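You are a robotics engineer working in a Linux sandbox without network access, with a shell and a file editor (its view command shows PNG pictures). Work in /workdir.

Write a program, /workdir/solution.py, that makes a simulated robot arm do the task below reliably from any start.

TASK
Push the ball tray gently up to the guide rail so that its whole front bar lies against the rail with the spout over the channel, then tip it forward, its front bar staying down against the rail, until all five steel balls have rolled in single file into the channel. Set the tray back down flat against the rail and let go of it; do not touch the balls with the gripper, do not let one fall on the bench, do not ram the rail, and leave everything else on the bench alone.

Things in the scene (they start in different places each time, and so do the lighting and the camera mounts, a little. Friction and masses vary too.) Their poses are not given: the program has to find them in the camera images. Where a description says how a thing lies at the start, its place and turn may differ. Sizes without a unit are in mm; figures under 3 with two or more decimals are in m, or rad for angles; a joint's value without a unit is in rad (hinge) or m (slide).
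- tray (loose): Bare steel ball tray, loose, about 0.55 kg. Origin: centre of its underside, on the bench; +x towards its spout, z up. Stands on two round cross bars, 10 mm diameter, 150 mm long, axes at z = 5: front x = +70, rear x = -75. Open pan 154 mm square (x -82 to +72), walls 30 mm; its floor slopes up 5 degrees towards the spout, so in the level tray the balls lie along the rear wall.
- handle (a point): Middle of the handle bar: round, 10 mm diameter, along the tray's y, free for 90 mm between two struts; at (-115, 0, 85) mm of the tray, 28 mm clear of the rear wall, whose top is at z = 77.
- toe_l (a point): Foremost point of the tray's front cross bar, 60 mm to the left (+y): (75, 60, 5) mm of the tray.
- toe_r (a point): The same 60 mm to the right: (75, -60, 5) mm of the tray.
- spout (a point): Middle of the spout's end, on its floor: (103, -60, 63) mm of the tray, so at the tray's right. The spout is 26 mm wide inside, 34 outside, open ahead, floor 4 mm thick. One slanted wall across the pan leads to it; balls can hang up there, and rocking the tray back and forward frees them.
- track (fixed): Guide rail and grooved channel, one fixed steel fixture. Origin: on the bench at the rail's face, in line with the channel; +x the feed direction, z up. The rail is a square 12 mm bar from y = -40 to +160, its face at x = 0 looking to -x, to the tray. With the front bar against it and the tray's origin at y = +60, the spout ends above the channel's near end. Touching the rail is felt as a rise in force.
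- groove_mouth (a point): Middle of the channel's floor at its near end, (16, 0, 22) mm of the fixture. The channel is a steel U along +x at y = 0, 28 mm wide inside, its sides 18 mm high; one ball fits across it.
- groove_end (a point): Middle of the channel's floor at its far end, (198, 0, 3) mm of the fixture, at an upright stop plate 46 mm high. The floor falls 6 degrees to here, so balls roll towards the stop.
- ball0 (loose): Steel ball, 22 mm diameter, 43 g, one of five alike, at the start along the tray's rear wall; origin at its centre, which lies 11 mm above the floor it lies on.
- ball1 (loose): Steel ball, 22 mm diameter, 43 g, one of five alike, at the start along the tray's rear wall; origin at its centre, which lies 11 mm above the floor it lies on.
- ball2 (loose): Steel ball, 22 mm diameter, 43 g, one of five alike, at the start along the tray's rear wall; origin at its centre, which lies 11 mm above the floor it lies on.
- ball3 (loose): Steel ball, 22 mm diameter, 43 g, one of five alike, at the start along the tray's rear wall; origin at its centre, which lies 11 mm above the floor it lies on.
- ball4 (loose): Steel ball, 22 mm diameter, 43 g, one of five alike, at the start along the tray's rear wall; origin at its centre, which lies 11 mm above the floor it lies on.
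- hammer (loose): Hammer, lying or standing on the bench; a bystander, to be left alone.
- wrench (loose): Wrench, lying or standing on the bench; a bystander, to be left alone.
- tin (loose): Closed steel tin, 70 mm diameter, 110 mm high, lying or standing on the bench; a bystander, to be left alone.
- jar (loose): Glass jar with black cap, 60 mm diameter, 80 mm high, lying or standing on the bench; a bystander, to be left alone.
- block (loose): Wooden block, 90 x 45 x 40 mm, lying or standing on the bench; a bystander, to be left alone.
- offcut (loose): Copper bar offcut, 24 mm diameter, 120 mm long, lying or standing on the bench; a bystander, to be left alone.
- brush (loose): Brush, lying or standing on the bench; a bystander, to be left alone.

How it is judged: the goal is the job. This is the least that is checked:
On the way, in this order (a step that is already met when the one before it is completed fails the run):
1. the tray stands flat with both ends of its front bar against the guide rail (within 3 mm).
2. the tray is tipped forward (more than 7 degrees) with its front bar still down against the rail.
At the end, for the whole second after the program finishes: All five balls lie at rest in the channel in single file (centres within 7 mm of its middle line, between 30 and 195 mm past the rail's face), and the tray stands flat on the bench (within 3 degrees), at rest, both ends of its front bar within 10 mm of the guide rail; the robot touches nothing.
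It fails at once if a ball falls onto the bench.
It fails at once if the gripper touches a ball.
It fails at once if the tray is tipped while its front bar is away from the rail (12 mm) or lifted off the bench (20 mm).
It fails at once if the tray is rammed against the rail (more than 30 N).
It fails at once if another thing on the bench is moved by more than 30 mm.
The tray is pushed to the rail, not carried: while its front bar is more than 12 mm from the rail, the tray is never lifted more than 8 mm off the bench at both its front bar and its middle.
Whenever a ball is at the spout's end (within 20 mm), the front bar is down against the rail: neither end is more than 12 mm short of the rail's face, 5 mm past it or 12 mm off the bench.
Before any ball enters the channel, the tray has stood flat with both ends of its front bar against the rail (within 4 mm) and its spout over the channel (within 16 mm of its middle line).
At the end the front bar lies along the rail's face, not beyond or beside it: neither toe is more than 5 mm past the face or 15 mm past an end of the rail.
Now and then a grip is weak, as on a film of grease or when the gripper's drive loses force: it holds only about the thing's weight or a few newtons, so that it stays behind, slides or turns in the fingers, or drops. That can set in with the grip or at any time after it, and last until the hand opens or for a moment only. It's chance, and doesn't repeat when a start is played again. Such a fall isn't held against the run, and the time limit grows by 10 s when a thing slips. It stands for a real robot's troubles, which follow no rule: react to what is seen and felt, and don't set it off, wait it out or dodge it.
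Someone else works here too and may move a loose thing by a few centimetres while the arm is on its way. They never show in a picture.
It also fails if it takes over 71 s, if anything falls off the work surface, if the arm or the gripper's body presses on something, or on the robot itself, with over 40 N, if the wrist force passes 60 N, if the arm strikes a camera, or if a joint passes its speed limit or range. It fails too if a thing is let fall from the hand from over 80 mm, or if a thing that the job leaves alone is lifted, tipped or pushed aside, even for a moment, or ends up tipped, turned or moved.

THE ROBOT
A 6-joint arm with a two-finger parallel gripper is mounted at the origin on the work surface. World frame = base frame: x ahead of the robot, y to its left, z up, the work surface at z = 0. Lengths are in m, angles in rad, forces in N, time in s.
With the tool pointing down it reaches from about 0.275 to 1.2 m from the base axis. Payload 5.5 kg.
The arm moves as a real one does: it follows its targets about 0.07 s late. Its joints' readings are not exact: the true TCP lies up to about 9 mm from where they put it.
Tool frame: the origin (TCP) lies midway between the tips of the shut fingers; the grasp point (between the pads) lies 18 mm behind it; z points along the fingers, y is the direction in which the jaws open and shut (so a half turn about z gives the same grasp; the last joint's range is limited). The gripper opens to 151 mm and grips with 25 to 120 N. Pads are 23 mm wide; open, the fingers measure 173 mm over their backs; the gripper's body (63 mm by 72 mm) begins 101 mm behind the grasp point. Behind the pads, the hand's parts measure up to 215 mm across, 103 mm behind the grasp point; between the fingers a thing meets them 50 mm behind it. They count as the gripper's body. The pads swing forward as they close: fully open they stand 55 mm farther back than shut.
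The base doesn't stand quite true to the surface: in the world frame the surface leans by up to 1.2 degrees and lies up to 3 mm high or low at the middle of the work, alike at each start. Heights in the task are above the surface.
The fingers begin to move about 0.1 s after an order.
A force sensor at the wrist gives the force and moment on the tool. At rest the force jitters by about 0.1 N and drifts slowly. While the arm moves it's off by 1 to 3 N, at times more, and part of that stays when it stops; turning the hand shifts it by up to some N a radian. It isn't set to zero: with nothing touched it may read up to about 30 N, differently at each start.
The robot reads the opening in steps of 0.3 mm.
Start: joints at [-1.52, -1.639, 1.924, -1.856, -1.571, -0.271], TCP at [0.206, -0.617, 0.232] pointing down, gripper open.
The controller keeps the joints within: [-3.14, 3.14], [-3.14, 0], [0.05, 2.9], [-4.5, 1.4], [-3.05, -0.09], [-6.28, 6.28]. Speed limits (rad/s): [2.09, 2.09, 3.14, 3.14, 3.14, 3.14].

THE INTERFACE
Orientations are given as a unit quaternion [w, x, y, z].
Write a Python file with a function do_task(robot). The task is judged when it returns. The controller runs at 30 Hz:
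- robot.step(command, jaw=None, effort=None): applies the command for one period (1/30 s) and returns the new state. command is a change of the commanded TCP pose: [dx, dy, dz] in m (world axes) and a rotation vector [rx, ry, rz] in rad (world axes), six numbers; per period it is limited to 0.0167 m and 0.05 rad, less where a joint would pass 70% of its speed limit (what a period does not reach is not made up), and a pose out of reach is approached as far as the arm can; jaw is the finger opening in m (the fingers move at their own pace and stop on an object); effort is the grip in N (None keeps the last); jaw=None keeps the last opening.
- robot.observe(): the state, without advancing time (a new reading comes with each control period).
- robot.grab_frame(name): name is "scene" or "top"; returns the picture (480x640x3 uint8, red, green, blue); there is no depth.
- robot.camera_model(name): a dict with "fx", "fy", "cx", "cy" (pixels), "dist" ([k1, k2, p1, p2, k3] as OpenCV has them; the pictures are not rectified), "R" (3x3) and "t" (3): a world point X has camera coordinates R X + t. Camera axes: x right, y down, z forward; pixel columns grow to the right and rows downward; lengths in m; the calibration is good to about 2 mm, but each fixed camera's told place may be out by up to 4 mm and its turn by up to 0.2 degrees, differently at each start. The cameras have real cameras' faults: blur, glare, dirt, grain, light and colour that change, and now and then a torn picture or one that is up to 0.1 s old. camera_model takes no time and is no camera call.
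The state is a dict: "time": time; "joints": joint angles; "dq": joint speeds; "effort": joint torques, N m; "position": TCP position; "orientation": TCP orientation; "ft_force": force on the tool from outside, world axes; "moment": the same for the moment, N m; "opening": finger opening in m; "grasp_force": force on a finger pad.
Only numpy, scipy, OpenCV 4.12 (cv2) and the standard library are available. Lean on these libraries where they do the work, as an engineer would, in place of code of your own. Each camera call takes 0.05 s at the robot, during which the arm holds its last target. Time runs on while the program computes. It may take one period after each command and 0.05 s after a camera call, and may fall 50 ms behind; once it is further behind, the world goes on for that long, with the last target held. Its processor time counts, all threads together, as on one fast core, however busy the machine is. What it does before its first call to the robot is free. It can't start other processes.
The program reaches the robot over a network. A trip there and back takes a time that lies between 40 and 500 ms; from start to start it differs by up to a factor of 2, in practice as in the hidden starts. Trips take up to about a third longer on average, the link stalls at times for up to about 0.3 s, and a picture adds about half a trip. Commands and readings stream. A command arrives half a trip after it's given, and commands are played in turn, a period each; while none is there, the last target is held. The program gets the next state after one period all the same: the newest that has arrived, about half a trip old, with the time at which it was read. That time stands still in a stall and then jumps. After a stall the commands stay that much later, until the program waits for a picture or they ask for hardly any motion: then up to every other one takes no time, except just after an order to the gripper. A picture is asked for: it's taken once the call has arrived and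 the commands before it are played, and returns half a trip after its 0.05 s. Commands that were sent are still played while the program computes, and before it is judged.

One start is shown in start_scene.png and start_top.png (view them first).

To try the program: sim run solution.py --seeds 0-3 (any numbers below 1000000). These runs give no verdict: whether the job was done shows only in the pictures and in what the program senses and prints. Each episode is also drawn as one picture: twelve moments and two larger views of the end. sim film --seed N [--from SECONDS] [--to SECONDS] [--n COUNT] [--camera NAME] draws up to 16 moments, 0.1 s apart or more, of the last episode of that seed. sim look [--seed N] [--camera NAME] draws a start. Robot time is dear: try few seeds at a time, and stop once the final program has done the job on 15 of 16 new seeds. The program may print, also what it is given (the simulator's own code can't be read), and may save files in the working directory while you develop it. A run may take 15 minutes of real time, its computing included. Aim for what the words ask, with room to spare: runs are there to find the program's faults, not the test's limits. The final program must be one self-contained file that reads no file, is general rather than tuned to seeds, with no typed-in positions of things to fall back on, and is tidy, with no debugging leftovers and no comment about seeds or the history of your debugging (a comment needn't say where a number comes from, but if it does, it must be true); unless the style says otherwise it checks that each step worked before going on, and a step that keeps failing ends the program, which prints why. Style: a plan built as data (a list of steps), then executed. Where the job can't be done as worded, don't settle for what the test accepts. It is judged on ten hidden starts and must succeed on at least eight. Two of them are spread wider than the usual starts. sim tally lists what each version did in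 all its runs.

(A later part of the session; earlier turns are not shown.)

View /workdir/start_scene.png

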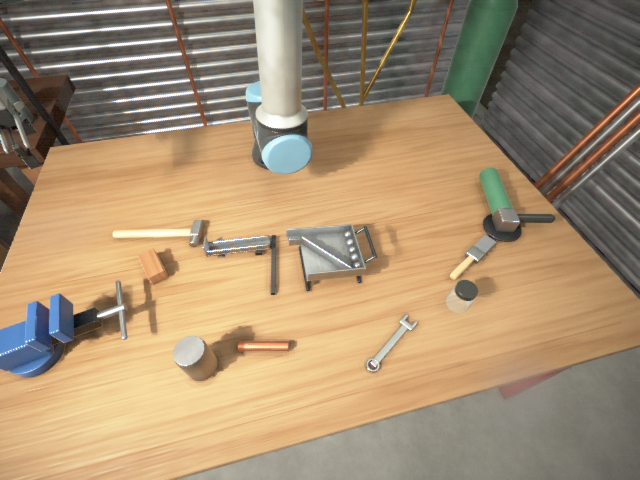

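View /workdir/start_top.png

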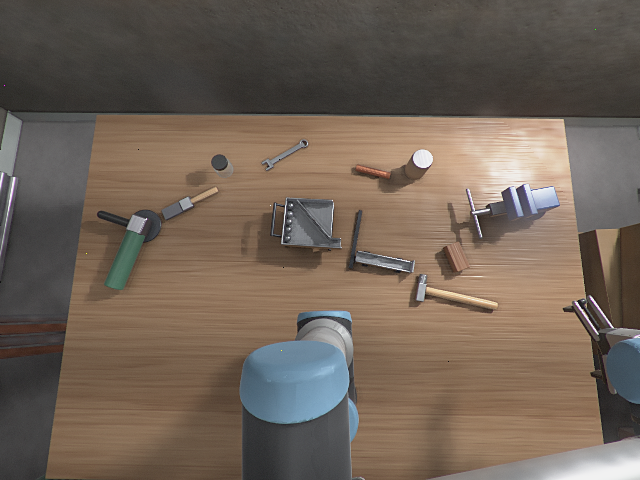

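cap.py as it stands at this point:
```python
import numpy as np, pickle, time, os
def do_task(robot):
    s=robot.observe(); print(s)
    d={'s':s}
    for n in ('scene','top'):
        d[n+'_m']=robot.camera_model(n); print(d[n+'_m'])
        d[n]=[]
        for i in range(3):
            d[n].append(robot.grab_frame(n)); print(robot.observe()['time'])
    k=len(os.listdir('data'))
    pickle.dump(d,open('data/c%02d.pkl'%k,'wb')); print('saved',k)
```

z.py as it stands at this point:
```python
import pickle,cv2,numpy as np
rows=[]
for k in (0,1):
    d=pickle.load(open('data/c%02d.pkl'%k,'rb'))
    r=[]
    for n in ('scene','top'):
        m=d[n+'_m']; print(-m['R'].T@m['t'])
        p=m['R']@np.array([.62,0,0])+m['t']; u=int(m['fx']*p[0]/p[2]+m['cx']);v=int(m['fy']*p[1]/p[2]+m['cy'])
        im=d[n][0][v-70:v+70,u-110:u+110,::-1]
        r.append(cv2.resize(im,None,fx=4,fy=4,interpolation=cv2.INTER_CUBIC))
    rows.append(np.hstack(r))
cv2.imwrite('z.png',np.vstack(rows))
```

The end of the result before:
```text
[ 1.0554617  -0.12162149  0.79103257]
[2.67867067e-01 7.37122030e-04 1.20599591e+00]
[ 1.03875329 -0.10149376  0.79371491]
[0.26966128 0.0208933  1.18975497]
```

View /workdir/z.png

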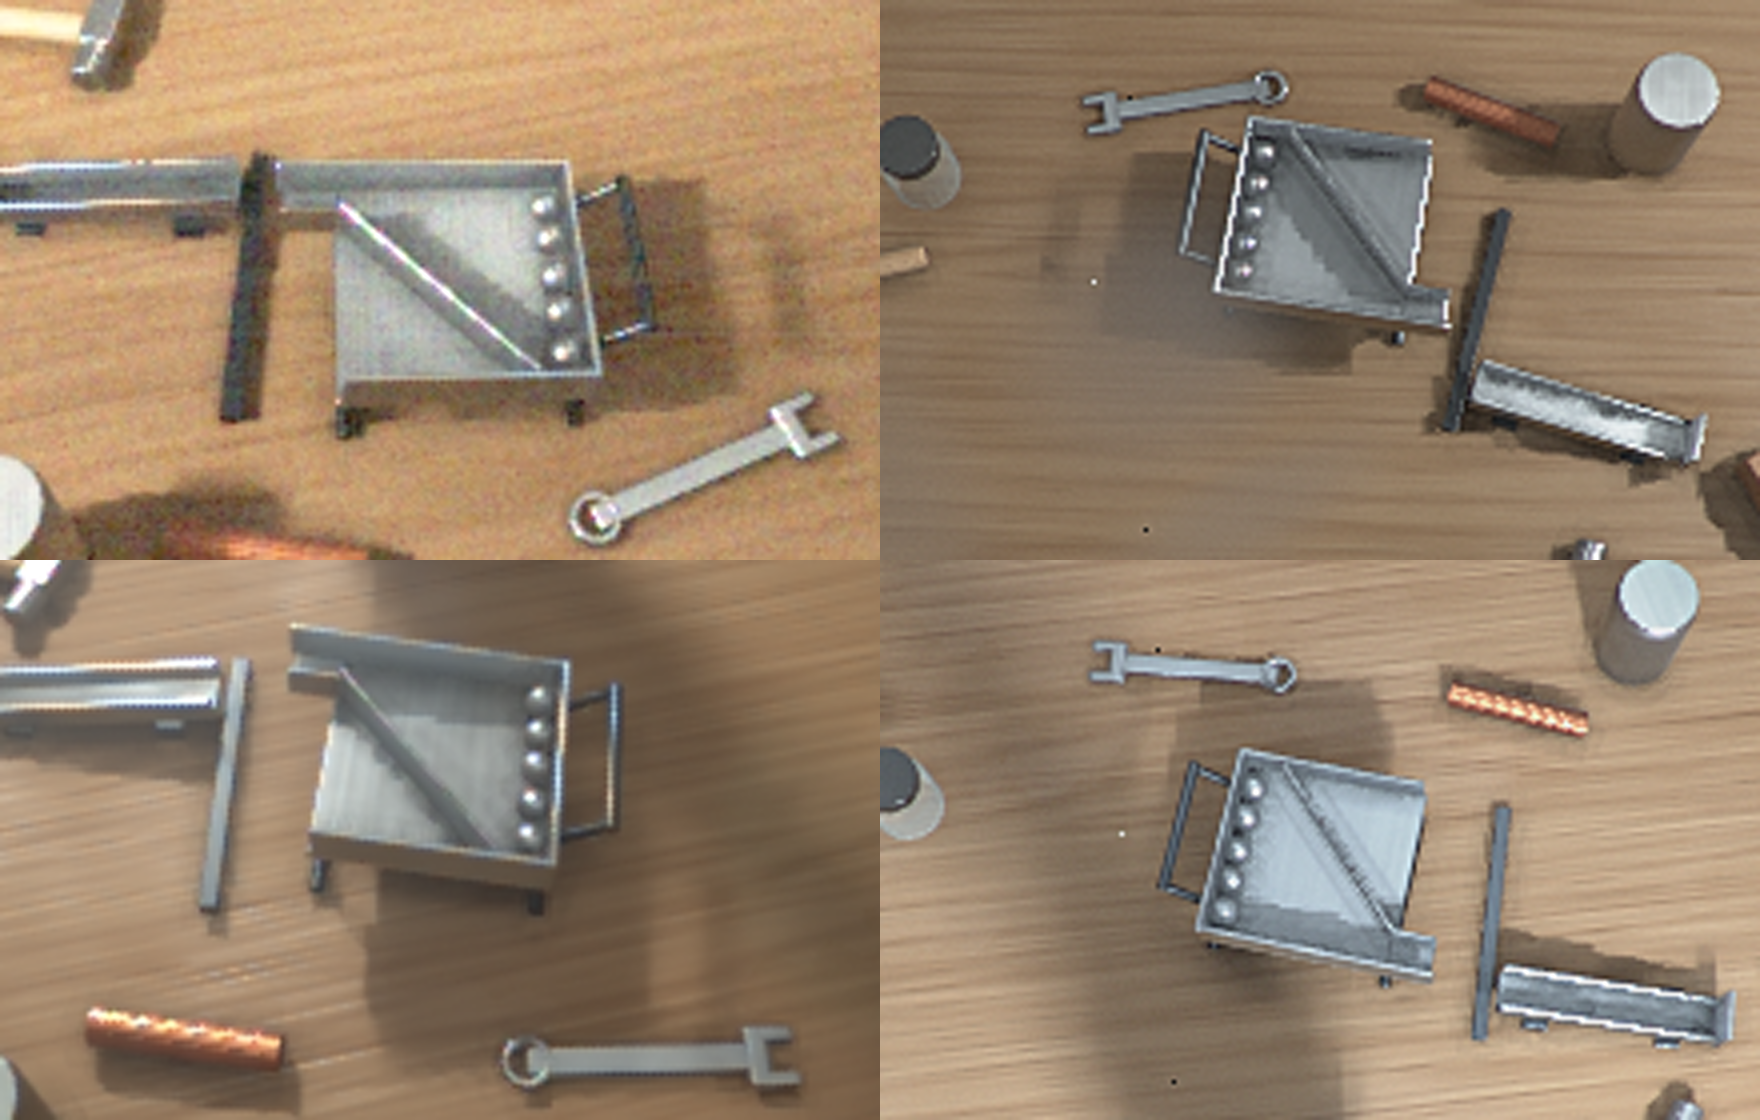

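```bash
cd /workdir; cat > cap.py <<'E'
import numpy as np, pickle, time, os
def do_task(robot):
    s=robot.observe()
    d={'s':s}
    for n in ('scene','top'):
        d[n+'_m']=robot.camera_model(n)
        d[n]=[robot.grab_frame(n)]
    k=len(os.listdir('data'))
    pickle.dump(d,open('data/c%02d.pkl'%k,'wb')); print('saved',k,robot.observe()['time'])
E
sim run cap.py --seeds 2-15 | grep -E "seed|saved"
cat > z.py <<'E'
import pickle,cv2,numpy as np
for n in ('scene','top'):
  r=[]
  for k in range(16):
    d=pickle.load(open('data/c%02d.pkl'%k,'rb'))
    m=d[n+'_m']
    p=m['R']@np.array([.62,0,0])+m['t']; u=int(m['fx']*p[0]/p[2]+m['cx']);v=int(m['fy']*p[1]/p[2]+m['cy'])
    im=d[n][0][v-90:v+90,u-160:u+160,::-1]
    r.append(cv2.resize(im,None,fx=1.5,fy=1.5,interpolation=cv2.INTER_CUBIC))
  cv2.imwrite('z_%s.png'%n,np.vstack([np.hstack(r[i:i+4]) for i in range(0,16,4)]))
E
python3 z.py
```

View /workdir/z_scene.png

View /workdir/z_top.png

```text
seed 2: ran (1.77 s)
    saved 2 0.4083
seed 3: ran (2.06 s)
    saved 5 0.65
seed 4: ran (2.05 s)
    saved 4 0.6417
seed 5: ran (1.95 s)
    saved 3 0.5583
seed 6: ran (1.97 s, 0.07 s of it while the program computed)
    saved 6 0.5917
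seed 7: ran (1.79 s)
    saved 8 0.425
seed 8: ran (2.02 s)
    saved 9 0.6167
seed 9: ran (1.9 s)
    saved 7 0.5167
seed 10: ran (1.79 s)
    saved 10 0.425
seed 11: ran (2.09 s, 0.07 s of it while the program computed)
    saved 11 0.6917
seed 12: ran (2.03 s)
    saved 12 0.6333
seed 13: ran (1.87 s)
    saved 13 0.4917
seed 14: ran (1.77 s)
    saved 14 0.4083
seed 15: ran (1.79 s)
    saved 15 0.425
```

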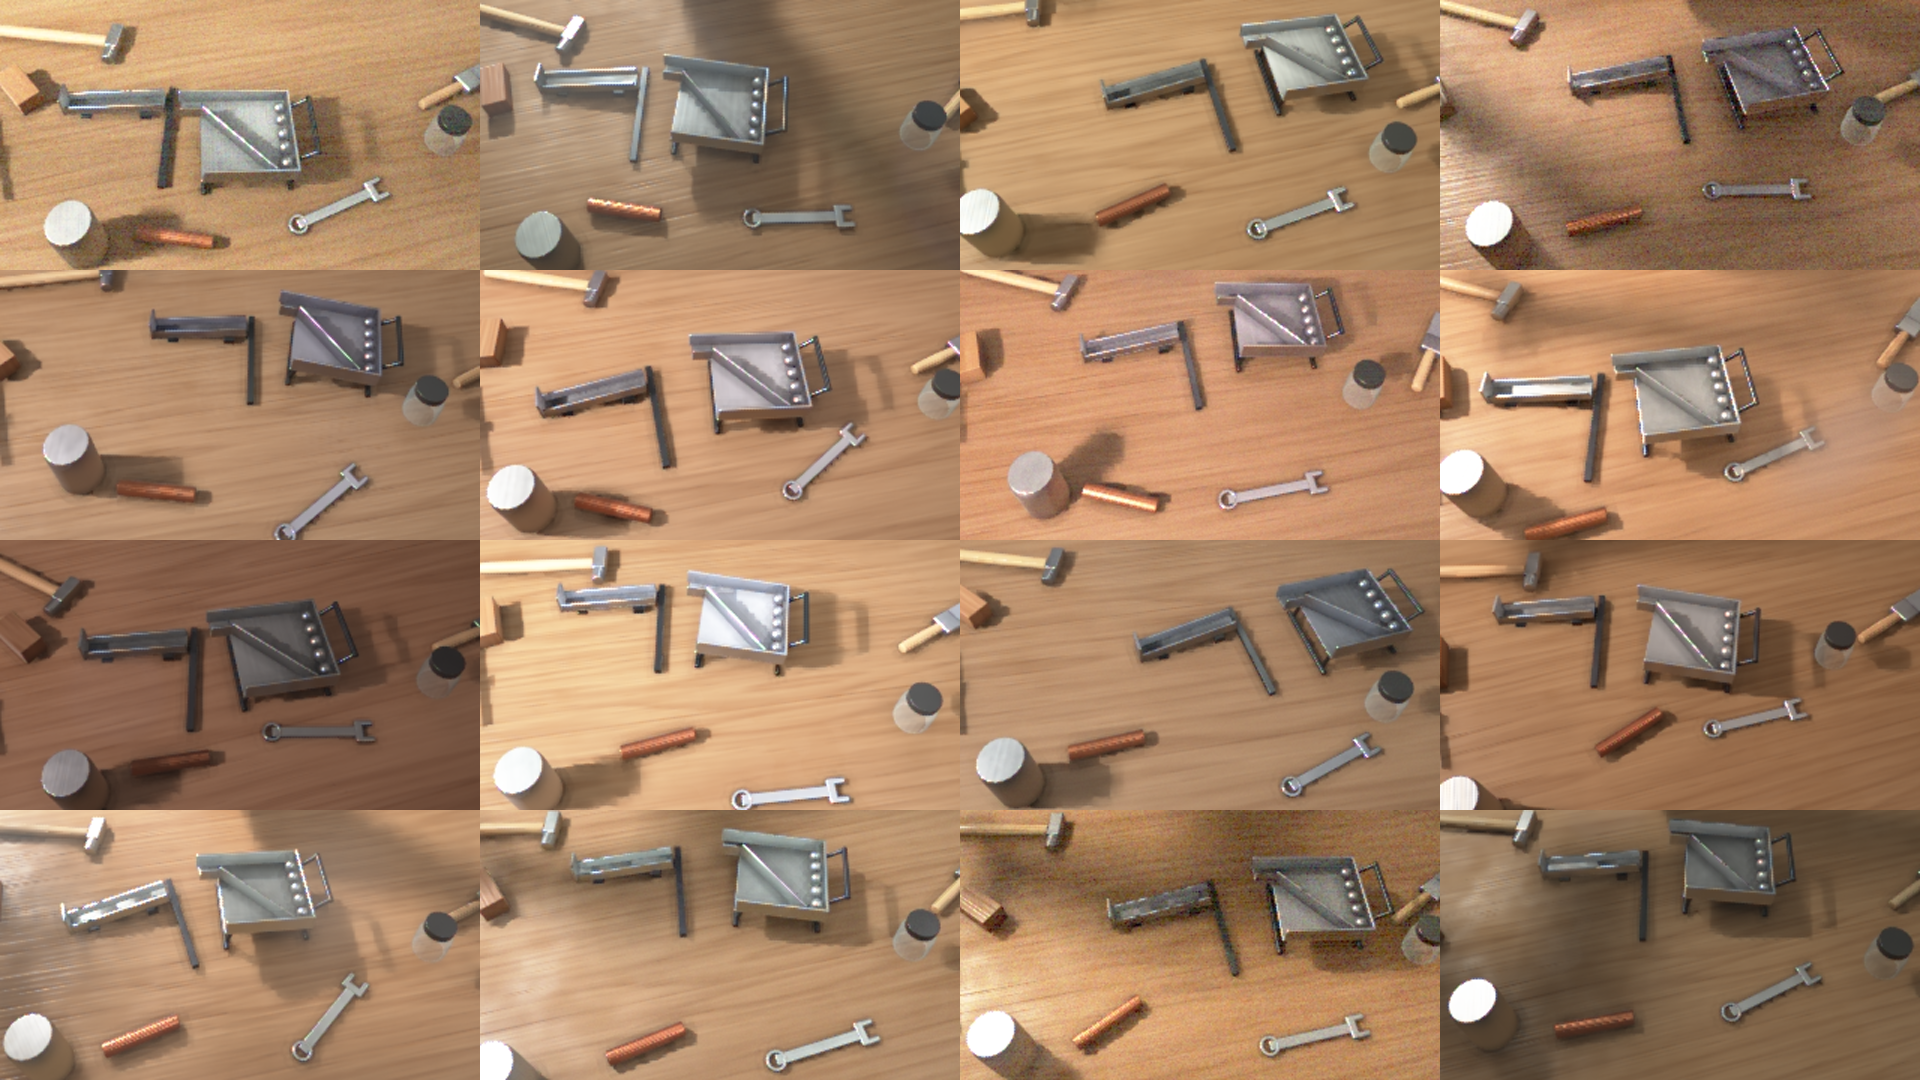

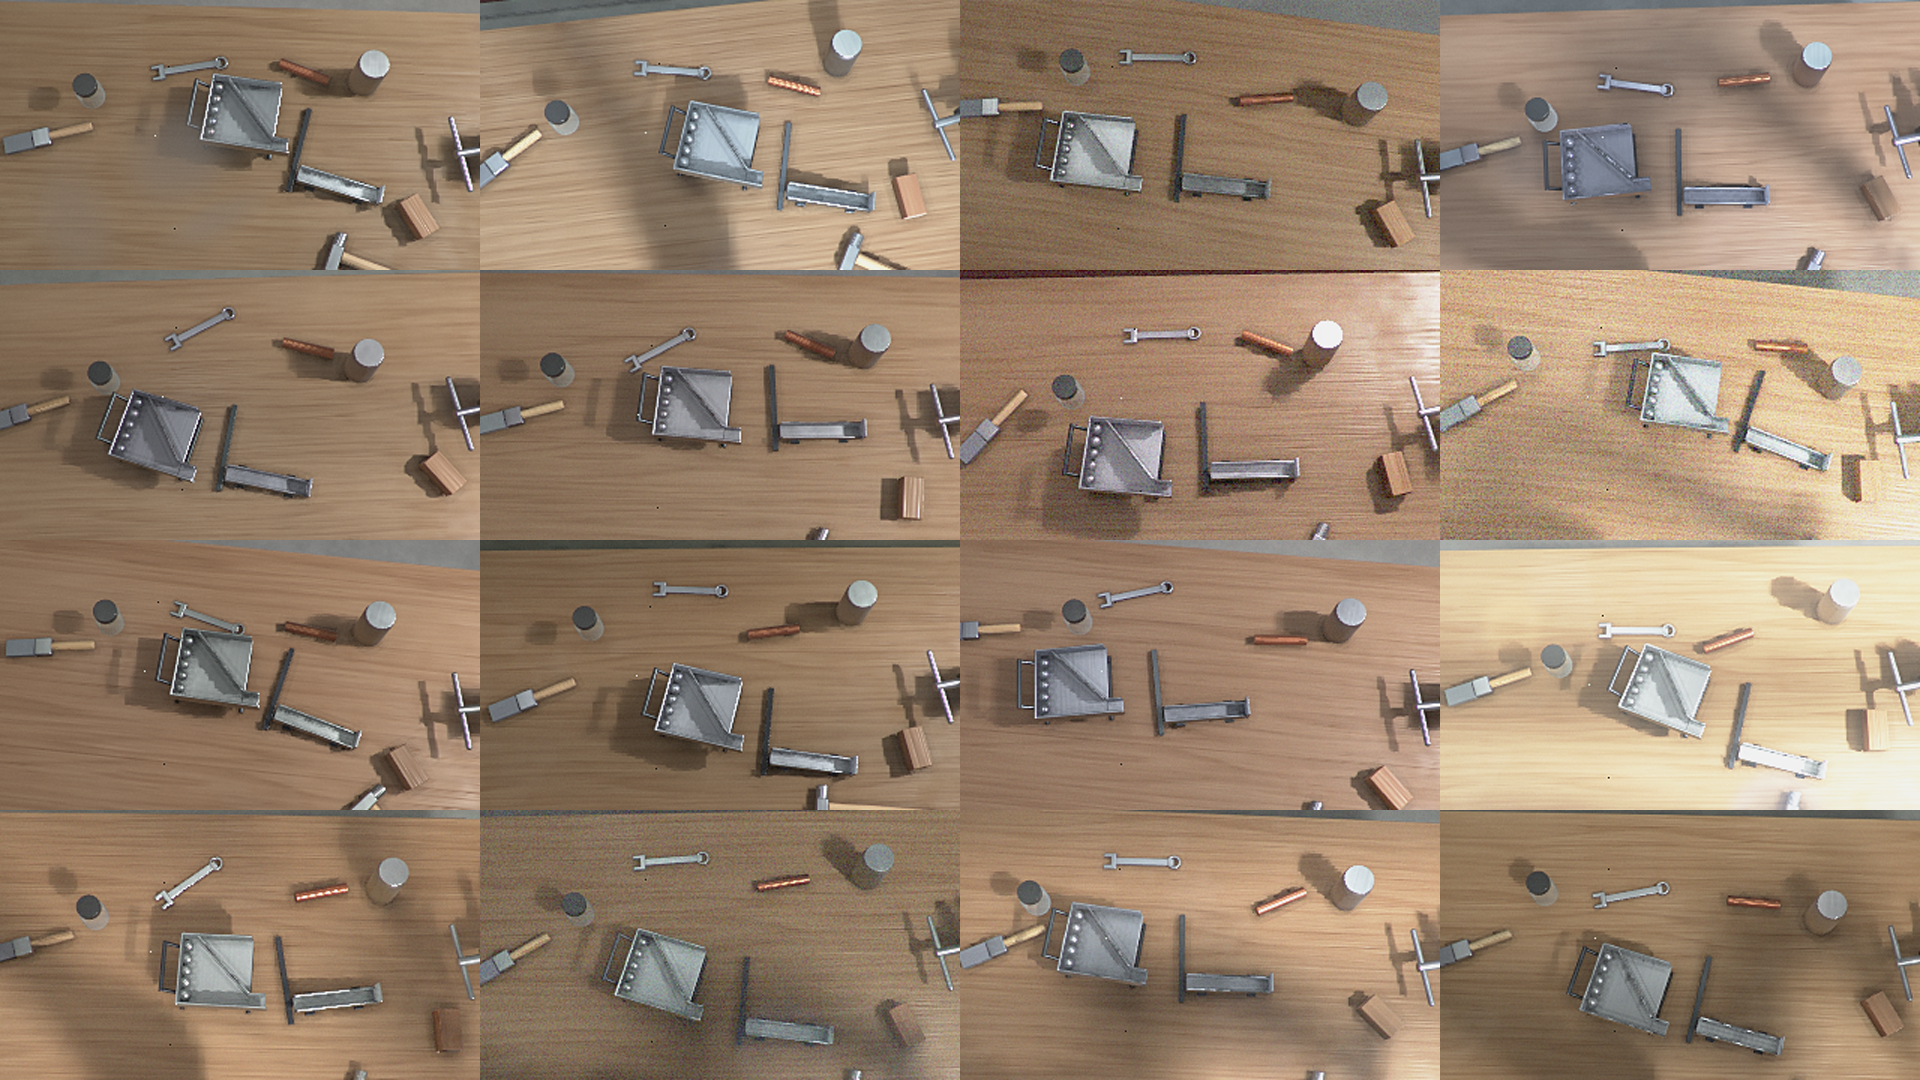

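```bash
cd /workdir; cat > vis.py <<'E'
import cv2, numpy as np
from scipy.spatial.transform import Rotation as Rot
cv2.setNumThreads(1)
MM=1e-3
def floor_z(x): return 63-(103-x)*np.tan(np.radians(5))
def chan_z(x): return 22-(x-16)*19/182

def prism(outline, bottom, top):
    """Faces (top first) of an upright prism; outline anticlockwise, heights numbers or functions of x."""
    h=lambda f,x: f(x) if callable(f) else f
    lo=np.array([(x,y,h(bottom,x)) for x,y in outline],float)
    hi=np.array([(x,y,h(top,x)) for x,y in outline],float)
    return [hi]+[np.array([lo[i-1],lo[i],hi[i],hi[i-1]]) for i in range(4)]
def rect(x0,x1,y0,y1): return [(x0,y0),(x1,y0),(x1,y1),(x0,y1)]
def strip(a,b,w):
    a,b=np.array(a,float),np.array(b,float); d=(b-a)/np.linalg.norm(b-a); n=np.array([-d[1],d[0]])*w/2
    return [a-n,b-n,b+n,a+n]
def rod(a,b,r,n=6):
    a,b=np.array(a,float),np.array(b,float); d=(b-a)/np.linalg.norm(b-a)
    u=np.cross(d,[0,0,1.]) if abs(d[2])<.9 else np.array([1.,0,0]); u/=np.linalg.norm(u); v=np.cross(d,u)
    ring=[1.05*r*(np.cos(t)*u+np.sin(t)*v) for t in np.arange(n)*2*np.pi/n]
    return [np.array([a+ring[i-1],a+ring[i],b+ring[i],b+ring[i-1]]) for i in range(n)]
G=dict(sx0=-52,sy0=74,sx1=72,sy1=-45,sw=4,wt=4,stz=68,sty=49,str=4,cw=17,pw=20,px=204,ph=46,legy=68,spx=103,rim=30,c0=16,under=4)
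def tray_model(g=G):
    under=lambda x: floor_z(x)-g['under']; rim=lambda x: floor_z(x)+g['rim']; w=g['wt']
    low=rod((70,-75,5),(70,75,5),5)+rod((-75,-75,5),(-75,75,5),5)
    for x in (70,-75):
        for y in (-g['legy'],g['legy']): low+=rod((x,y,5),(x,y,under(x)),4)
    for y in (-g['sty'],g['sty']): low+=rod((-115,y,85),(-82,y,g['stz']),g['str'])
    pan=prism(rect(-82,72,-77,77),under,floor_z)+prism(rect(72,g['spx'],-77,-43),under,floor_z)
    walls=[prism(o,floor_z,rim) for o in (rect(-82,g['spx'],-77,-77+w),rect(-82,72,77-w,77),rect(-82,-82+w,-77,77),rect(72,g['spx'],-43-w,-43),strip((g['sx0'],g['sy0']),(g['sx1'],g['sy1']),g['sw']))]
    return Model([low,pan,[f for p in walls for f in p[1:]],[p[0] for p in walls]+rod((-115,-53,85),(-115,53,85),5)])
def track_model(g=G):
    under=lambda x: chan_z(x)-3; rim=lambda x: chan_z(x)+18; c=g['cw']; c0=g['c0']
    sides=[prism(rect(c0,198,a,b),under,rim) for a,b in((-c,-14),(14,c))]
    stop=prism(rect(198,g['px'],-g['pw'],g['pw']),0,g['ph'])
    return Model([prism(rect(0,12,-40,160),0,12),prism(rect(c0,198,-14,14),under,chan_z),[f for p in sides for f in p[1:]],[p[0] for p in sides],stop])
class Model:
    def __init__(s,layers):
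        s.faces=np.array([f for l in layers for f in l])*MM
        s.layer=np.array([i for i,l in enumerate(layers) for f in l])
        s.centres=s.faces.mean(1)
        s.normals=np.cross(s.faces[:,2]-s.faces[:,0],s.faces[:,3]-s.faces[:,1])
class Camera:
    def __init__(s,m):
        s.R,s.t=np.array(m['R']),np.array(m['t']); s.dist=np.array(m['dist'],float)
        s.K=np.array([[m['fx'],0,m['cx']],[0,m['fy'],m['cy']],[0,0,1]]); s.place=-s.R.T@s.t
    def project(s,P):
        c=P@s.R.T+s.t; p=c[...,:2]/c[...,2:]; r2=(p**2).sum(-1,keepdims=True); k1,k2,p1,p2,k3=s.dist
        p=p*(1+r2*(k1+r2*(k2+r2*k3))+2*(p@[p2,p1])[...,None])+r2*[p2,p1]
        return p*s.K.diagonal()[:2]+s.K[:2,2]
def pose(x,y,yaw,z=0,rx=0,ry=0):
    T=np.eye(4); T[:3,:3]=(Rot.from_rotvec([rx,ry,0])*Rot.from_rotvec([0,0,yaw])).as_matrix(); T[:3,3]=x,y,z; return T
def apply(T,P): return P@T[:3,:3].T+T[:3,3]
CELL=.004; XS=np.arange(.25,1.0,CELL); YS=np.arange(-.6,.6,CELL)
def steel_map(cam,img,z):
    f=cv2.GaussianBlur(img.astype(np.float32),(0,0),.8)
    q=(f[...,0]-f[...,2])/(f.sum(2)+15)
    X,Y=np.meshgrid(XS,YS); uv=cam.project(np.dstack([X,Y,np.full_like(X,z)])).astype(np.float32)
    m=cv2.remap(q,uv,None,cv2.INTER_LINEAR,borderMode=cv2.BORDER_REPLICATE)
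    wood=np.median(m)
    return np.clip(1-m/wood,0,1).astype(np.float32)
def search(views,outlines,z,yaws):
    m=np.mean([steel_map(c,i,z) for c,i in views],0)
    pts=np.array(outlines,float)*MM; mid=(pts.min((0,1))+pts.max((0,1)))/2
    h=int(np.linalg.norm(pts-mid,axis=2).max()/CELL)+3
    m=cv2.copyMakeBorder(m,h,h,h,h,cv2.BORDER_CONSTANT,value=0)
    best=[]
    for a in yaws:
        R=np.array([[np.cos(a),-np.sin(a)],[np.sin(a),np.cos(a)]]); t=np.zeros((2*h+1,)*2,np.uint8)
        for p in pts: cv2.fillConvexPoly(t,np.round(((p-mid)@R.T/CELL+h)*16).astype(np.int32),255,cv2.LINE_AA,4)
        t=cv2.GaussianBlur(t.astype(np.float32)/255,(0,0),.8); near=cv2.GaussianBlur(t,(0,0),5)
        ring=np.clip(near*6,0,1)*(1-t)
        r=cv2.matchTemplate(m,t/t.sum()-ring/ring.sum(),cv2.TM_CCORR)
        _,s,_,(i,j)=cv2.minMaxLoc(r); o=np.array([XS[i],YS[j]])-R@mid
        best.append((s,o[0],o[1],a))
    return max(best)
TRAY_OUT=[rect(-82,72,-77,77),rect(72,103,-77,-43),rect(-118,-112,-50,50)]
TRACK_OUT=[rect(1,11,-40,160),rect(16,204,-17,17)]
SS=4
def channels(img):
    f=img.astype(np.float32)
    return np.dstack([f.mean(2),1.5*(f[...,0]-f[...,2])])
class Patch:
    def __init__(s,cam,img,model,T,margin=9):
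        s.cam,s.model=cam,model
        uv=cam.project(apply(T,model.faces)).reshape(-1,2)
        s.lo=np.maximum(uv.min(0).astype(int)-margin,0); hi=np.minimum(uv.max(0).astype(int)+margin,[640,480])
        s.raw=img[s.lo[1]:hi[1],s.lo[0]:hi[0]]
        s.img=cv2.GaussianBlur(channels(s.raw),(0,0),.6); s.h,s.w=s.img.shape[:2]
    def labels(s,T):
        m=s.model; eye=T[:3,:3].T@(s.cam.place-T[:3,3]); ray=eye-m.centres
        vis=np.flatnonzero((ray*m.normals).sum(1)>0)
        vis=vis[np.lexsort((-np.linalg.norm(ray[vis],axis=1),m.layer[vis]))]
        uv=np.round(((s.cam.project(apply(T,m.faces))-s.lo+.5)*SS-.5)*16).astype(np.int32)
        lab=np.zeros((s.h*SS,s.w*SS),np.uint8)
        for k in vis: cv2.fillConvexPoly(lab,uv[k],int(k+1),cv2.LINE_8,4)
        return lab
    def soften(s,a): return cv2.GaussianBlur(cv2.resize(a,(s.w,s.h),interpolation=cv2.INTER_AREA),(0,0),.9)
    def linearise(s,poses,weight=None):
        lab=s.labels(poses[0]); n=len(s.model.faces)+1
        pix=(np.arange(s.h*SS)[:,None]//SS)*s.w+np.arange(s.w*SS)//SS
        used=np.flatnonzero(np.bincount(lab.ravel(),minlength=n)); idx=np.zeros(n,int); idx[used]=np.arange(len(used))
        A=np.bincount((pix*len(used)+idx[lab]).ravel(),minlength=s.h*s.w*len(used)).astype(np.float32).reshape(s.h,s.w,-1)/SS**2
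        A=cv2.GaussianBlur(A,(0,0),.9); bgc=A[...,:1]
        free=(bgc[...,0]>.97).astype(np.float32)
        bg=cv2.GaussianBlur(s.img*free[...,None],(0,0),2.5); den=cv2.GaussianBlur(free,(0,0),2.5)[...,None]
        bg=(bg+1e-4*s.img[free>0].mean(0))/(den+1e-4)
        A=A[...,1:].reshape(s.h*s.w,-1); y=(s.img-bgc*bg).reshape(-1,2)
        inner=bgc.ravel()<.1; prior=np.median(y[inner],0)
        col=np.tile(prior,(n,1)).astype(np.float32)
        for c,lam in enumerate((.02,3.)):
            col[used[1:],c]+=np.linalg.solve(A.T@A+lam*np.eye(A.shape[1]),A.T@(y[:,c]-A.sum(1)*prior[c]))
        col[0]=0
        lut=np.zeros((256,1,3),np.float32); lut[:n,0,:2]=col; lut[0,0,2]=1
        def draw(l):
            r=s.soften(cv2.LUT(cv2.merge([l]*3),lut)); return r[...,:2]+r[...,2:]*bg
        base=draw(lab); s.base=base
        res=(s.img-base).reshape(-1,2); near=bgc.ravel()<.995
        J=np.stack([(draw(s.labels(a))-draw(s.labels(b))).reshape(-1,2)/2 for a,b in poses[1]],-1)
        res,J=res[near],J[near]
        sig=1.48*np.median(np.abs(res),0)+.5
        w=1/(1+(res/(2*sig))**2)/sig**2
        s.quality=1-(res**2).sum()/((s.img.reshape(-1,2)[near]-s.img.reshape(-1,2)[near].mean(0))**2).sum()
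        return np.einsum('pc,pci,pcj->ij',w,J,J),np.einsum('pc,pci,pc->i',w,J,res)
def fit(views,model,posef,p,steps,iters=10):
    p=np.array(p,float); steps=np.array(steps)
    P=[Patch(c,i,model,posef(p)) for c,i in views]
    for it in range(iters):
        poses=(posef(p),[(posef(p+d),posef(p-d)) for d in np.diag(steps)])
        H,g=map(sum,zip(*[q.linearise(poses) for q in P]))
        d=np.linalg.solve(H+1e-3*np.eye(len(p)),g)*1.5
        p+=np.clip(d,-3,3)*steps
        if np.abs(d).max()<.08: break
    return p,P,it
E
cat > t1.py <<'E'
from vis import *
import pickle,time
np.set_printoptions(precision=1,suppress=True,linewidth=160)
TM,KM=tray_model(),track_model()
tiles=[];out=[]
for k in range(16):
    d=pickle.load(open('data/c%02d.pkl'%k,'rb'))
    V=[(Camera(d[n+'_m']),d[n][0]) for n in('scene','top')]
    t0=time.process_time()
    a=search(V,TRACK_OUT,.018,np.radians(np.arange(0,360,5)))
    b=search(V,TRAY_OUT,.072,a[3]+np.radians(np.arange(-60,61,4)))
    t1=time.process_time()
    f=lambda p:pose(*p)
    rel=[];its=[];o=[]
    for v in V:
        pk,Pk,i1=fit([v],KM,f,a[1:],[.001,.001,.01],20); pt,Pt,i2=fit([v],TM,f,b[1:],[.001,.001,.01],20)
        T=np.linalg.inv(f(pk))@f(pt); rel.append(np.r_[apply(T,np.array([.075,-.06,0]))[:2]*1e3,np.degrees(pt[2]-pk[2])]); its+=[i1,i2]
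        o.append((pk,pt,Pk[0].quality,Pt[0].quality))
        if k<4:
          for q in(Pk[0],Pt[0]):
            im=np.hstack([q.img[...,0],q.base[...,0],128+2*(q.img-q.base)[...,0],128+2*(q.img-q.base)[...,1]]); t=np.zeros((100,460)); t[:im.shape[0],:im.shape[1]]=im[:100,:460]; tiles.append(t)
    out.append(o)
    print(k,'%.2f %.2f'%(a[0],b[0]),rel[0],rel[0]-rel[1],(o[0][0]-o[1][0])*[1e3,1e3,57],(o[0][1]-o[1][1])*[1e3,1e3,57],its,np.array([o[0][2:],o[1][2:]]).ravel()*100,'%.2f %.2f'%(t1-t0,time.process_time()-t1), o[0][0]*[1e3,1e3,57])
pickle.dump(out,open('fit.pkl','wb'))
cv2.imwrite('z.png',cv2.resize(np.vstack([np.hstack(tiles[i:i+2]) for i in range(0,12,2)]),None,fx=2.1,fy=2.1,interpolation=cv2.INTER_CUBIC))
E
OMP_NUM_THREADS=1 python3 t1.py
```

View /workdir/z.png

```text
0 0.66 0.71 [-49.8  35.1   4.6] [-0.5 -0.  -0.7] [ 3.3 -1.8  0.8] [ 2.8 -0.7  0.1] [8, 9, 6, 7] [79.1 79.6 87.6 72.4] 0.34 0.51 [ 538.3 -111.7  255.4]
1 0.61 0.75 [-67.3  19.6  -4.4] [ 1.4 11.8  0.8] [-0.8 -1.3 -0.2] [ 9.9 -4.7  0.7] [7, 15, 19, 3] [72.7 67.6 81.3 80.4] 0.31 0.66 [ 476.6 -112.1  254.5]
2 0.65 0.69 [-99.2 -20.9  -2.9] [-1.3 -0.6 -0.2] [-4.6  0.3  0.5] [-6.6  1.6  0.3] [6, 8, 7, 7] [88.  80.9 79.4 77.8] 0.28 0.46 [500.2  45.2 272.3]
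3 0.66 0.67 [-85.1  15.2   4. ] [-1.7  2.6 -0.4] [-0.4 -2.3  0.8] [0.3 0.1 0.5] [9, 5, 9, 11] [86.4 75.2 78.7 87.9] 0.28 0.49 [478.7  14.1 268.2]
4 0.66 0.72 [-76.8 -17.8  -7.8] [-2.3  0.7 -0.2] [-1.4 -0.7  0.9] [-2.   2.3  0.7] [8, 6, 8, 10] [86.2 79.3 77.7 76.4] 0.27 0.48 [465.8  55.1 257.4]
5 0.69 0.78 [-102.3  -14.8   -7.8] [ 0.5 -0.5 -0.2] [3.4 1.9 0.4] [2.  1.4 0.2] [19, 5, 8, 7] [83.8 83.6 80.9 77.4] 0.27 0.59 [ 559.6 -111.4  271.2]
6 0.63 0.68 [-96.3 -38.4  -7.6] [-0.9  2.3  0.2] [ 0.  -2.4  0.9] [-0.7 -0.7  1.2] [4, 8, 5, 5] [81.7 79.8 85.1 71.7] 0.27 0.36 [467.8  -1.4 270.4]
7 0.60 0.70 [-54.9 -14.6  10.7] [-0.2  1.1  0.3] [-1.6 -2.4  0.5] [-2.  -1.6  0.8] [5, 4, 4, 3] [81.6 76.7 79.  79.9] 0.27 0.32 [ 566.3 -132.8  255.1]
8 0.65 0.71 [-54.2  -6.5  10.2] [-0.9 -0.5 -0.2] [2.8 0.5 0.4] [1.8 1.8 0.2] [6, 9, 5, 3] [82.4 76.8 84.7 75.2] 0.28 0.45 [545.8 -63.6 255.4]
9 0.68 0.82 [-76.2  15.   -7.6] [ 0.8 -1.  -0. ] [10.3 -0.4  0.5] [ 8.  -0.1  0.5] [16, 13, 8, 7] [87.3 86.5 85.4 76.4] 0.27 0.63 [442.7 -85.5 261.9]
10 0.74 0.75 [-99.4  20.9  -1.9] [-1.2  2.5 -0.1] [3.3 0.3 0.8] [3.1 2.5 0.7] [10, 10, 9, 4] [84.9 82.6 78.7 79.6] 0.27 0.55 [518.   93.3 279.6]
11 0.57 0.75 [-98.6  19.1  -8.4] [ 0.8  1.4 -0.1] [ 7.4 -6.   0.8] [ 6.5 -5.4  0.8] [19, 15, 9, 3] [79.8 81.8 85.9 83.1] 0.27 0.68 [ 453.6 -112.5  255.7]
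12 0.65 0.76 [-74.7   8.3 -10.9] [ 1.4 -2.   0.5] [ 7.7 -4.  -0.2] [ 5.9 -5.4  0.3] [13, 14, 5, 5] [85.2 79.1 79.5 77.7] 0.27 0.58 [ 491.2 -100.5  276.6]
13 0.60 0.75 [-109.    17.6  -11.3] [-0.4  0.6 -0.3] [-4.1 -5.   0.4] [-4.2 -4.4  0.1] [8, 5, 8, 7] [89.6 82.4 84.  80.2] 0.27 0.43 [428.4 -35.2 261.7]
14 0.60 0.70 [-97.3   4.9  -9. ] [-0.1 -0.5  0.1] [-0.8 -0.7  0.2] [-1.9 -0.2  0.3] [10, 4, 10, 8] [79.  76.1 86.9 81.9] 0.27 0.48 [529.1  47.3 270.7]
15 0.65 0.77 [-70.9 -29.4  -3.3] [2.1 0.2 0.3] [ 1.8  1.6 -0. ] [ 1.3 -0.1  0.3] [11, 12, 6, 9] [81.4 77.1 83.6 84.5] 0.28 0.58 [442.3 -21.8 255.7]
[ WARN:0@13.442] global loadsave.cpp:1063 imwrite_ Unsupported depth image for selected encoder is fallbacked to CV_8U.
```

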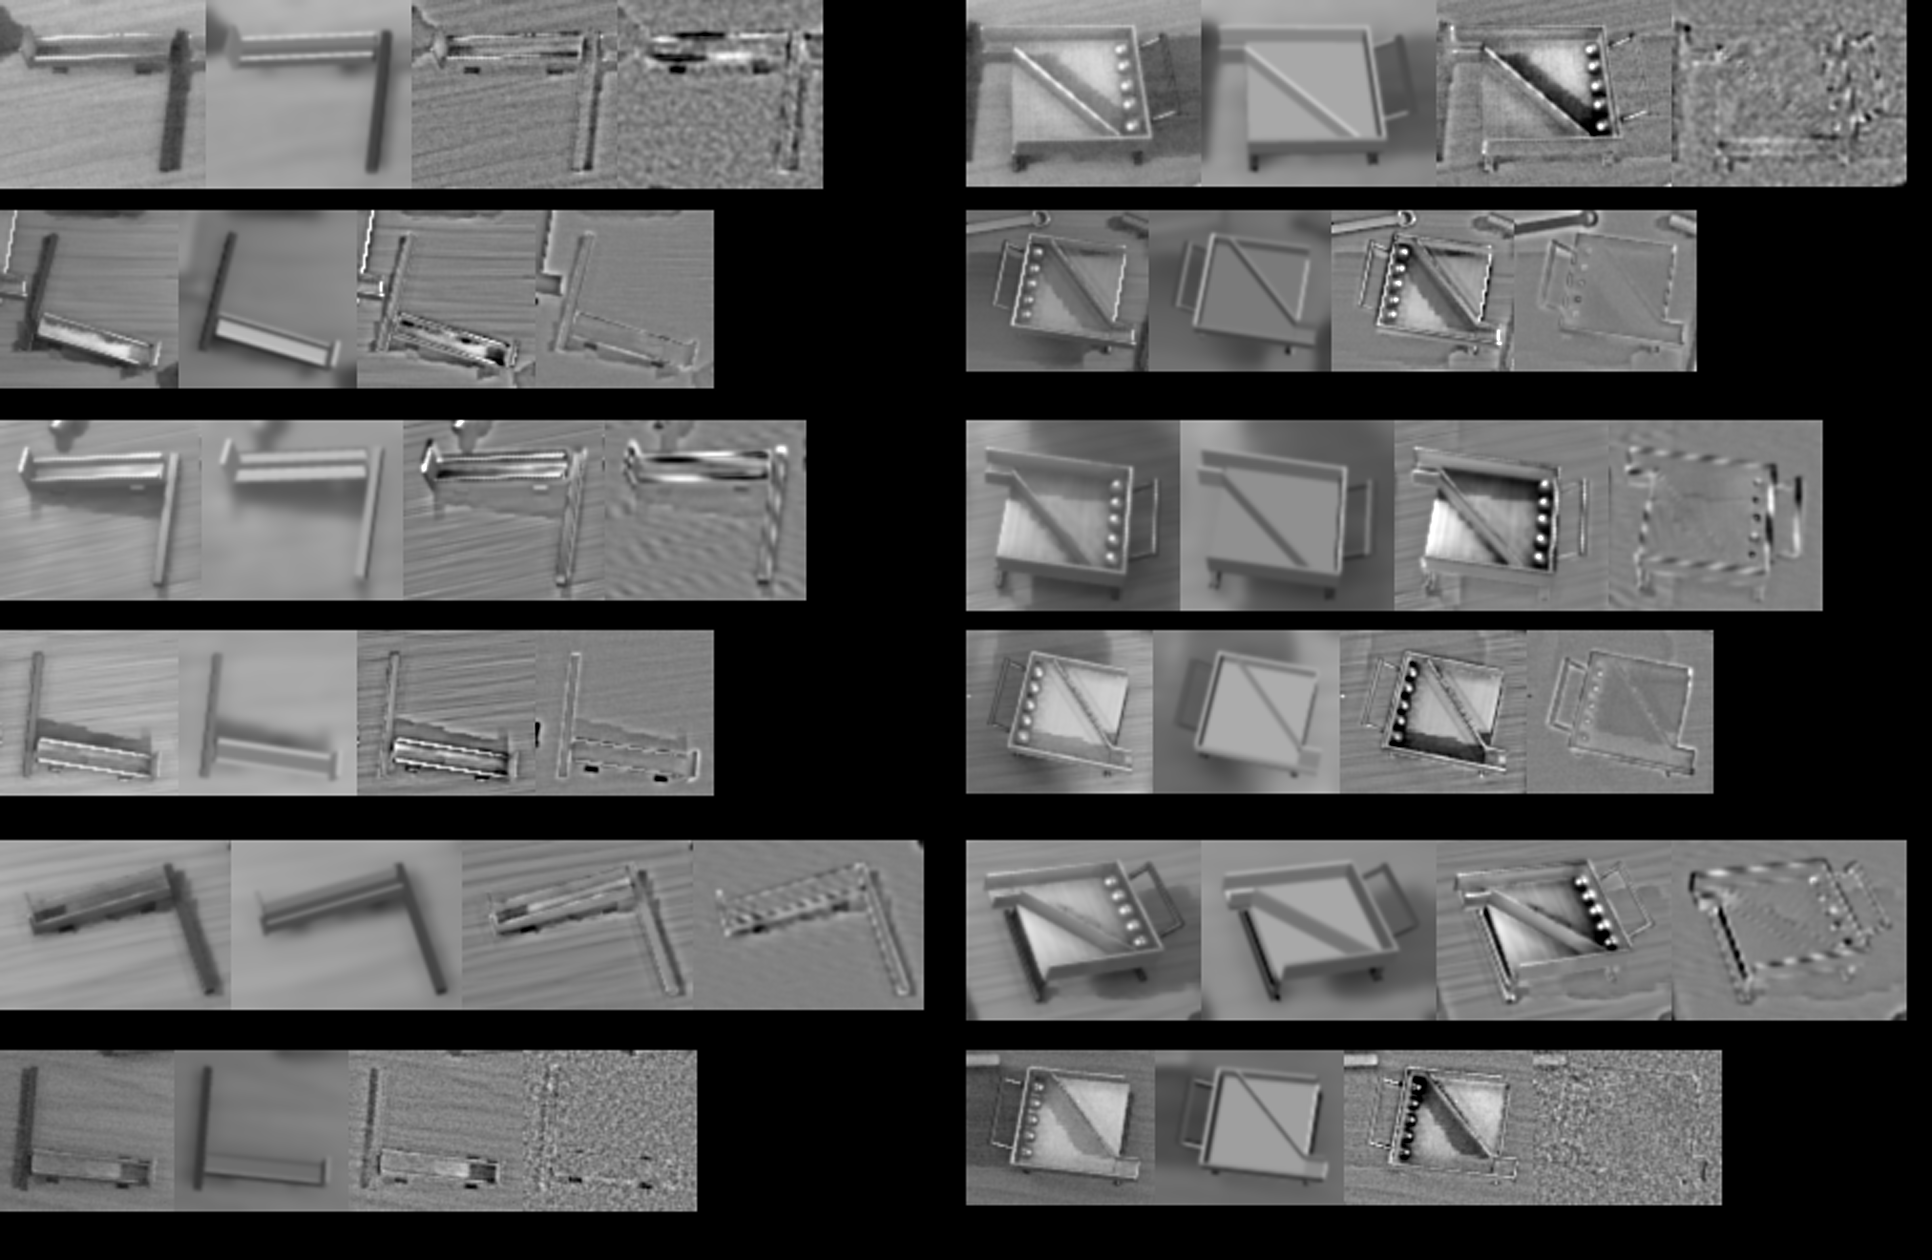

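```bash
cd /workdir; cat > t2.py <<'E'
from vis import *
import pickle
F=pickle.load(open('fit.pkl','rb'))
def avg(ci,obj,xs,ys,zf):
    acc=0
    for k in range(16):
        if k==1: continue
        d=pickle.load(open('data/c%02d.pkl'%k,'rb')); n=('scene','top')[ci]; c=Camera(d[n+'_m'])
        X,Y=np.meshgrid(xs,ys); uv=c.project(apply(pose(*F[k][ci][obj]),np.dstack([X,Y,zf(X)])*MM)).astype(np.float32)
        im=cv2.remap(d[n][0],uv,None,cv2.INTER_CUBIC).astype(float); acc=acc+im/im.mean()
    im=np.clip(acc/15*125,0,255).astype(np.uint8)[...,::-1].copy()
    for x in range(-200,300,20):
        i=np.argmin(abs(xs-x))
        if abs(xs[i]-x)<.3: im[:8,i]=255; cv2.putText(im,str(x),(i-10,20),0,.35,(255,255,0))
        j=np.argmin(abs(ys-x))
        if abs(ys[j]-x)<.3: im[j,:8]=255; cv2.putText(im,str(x),(10,j+3),0,.35,(255,255,0))
    return im
xs=np.arange(-140,130,1/3); ys=np.arange(120,-110,-1/3)
a=np.hstack([avg(c,1,xs,ys,lambda X:floor_z(X)+30) for c in(0,1)])
xs=np.arange(-30,240,1/3); ys=np.arange(175,-55,-1/3)
b=np.hstack([avg(c,0,xs,ys,lambda X:np.where(X<14,12,chan_z(X)+18)) for c in(0,1)])
cv2.imwrite('z.png',np.vstack([a,b]))
E
python3 t2.py
```

View /workdir/z.png

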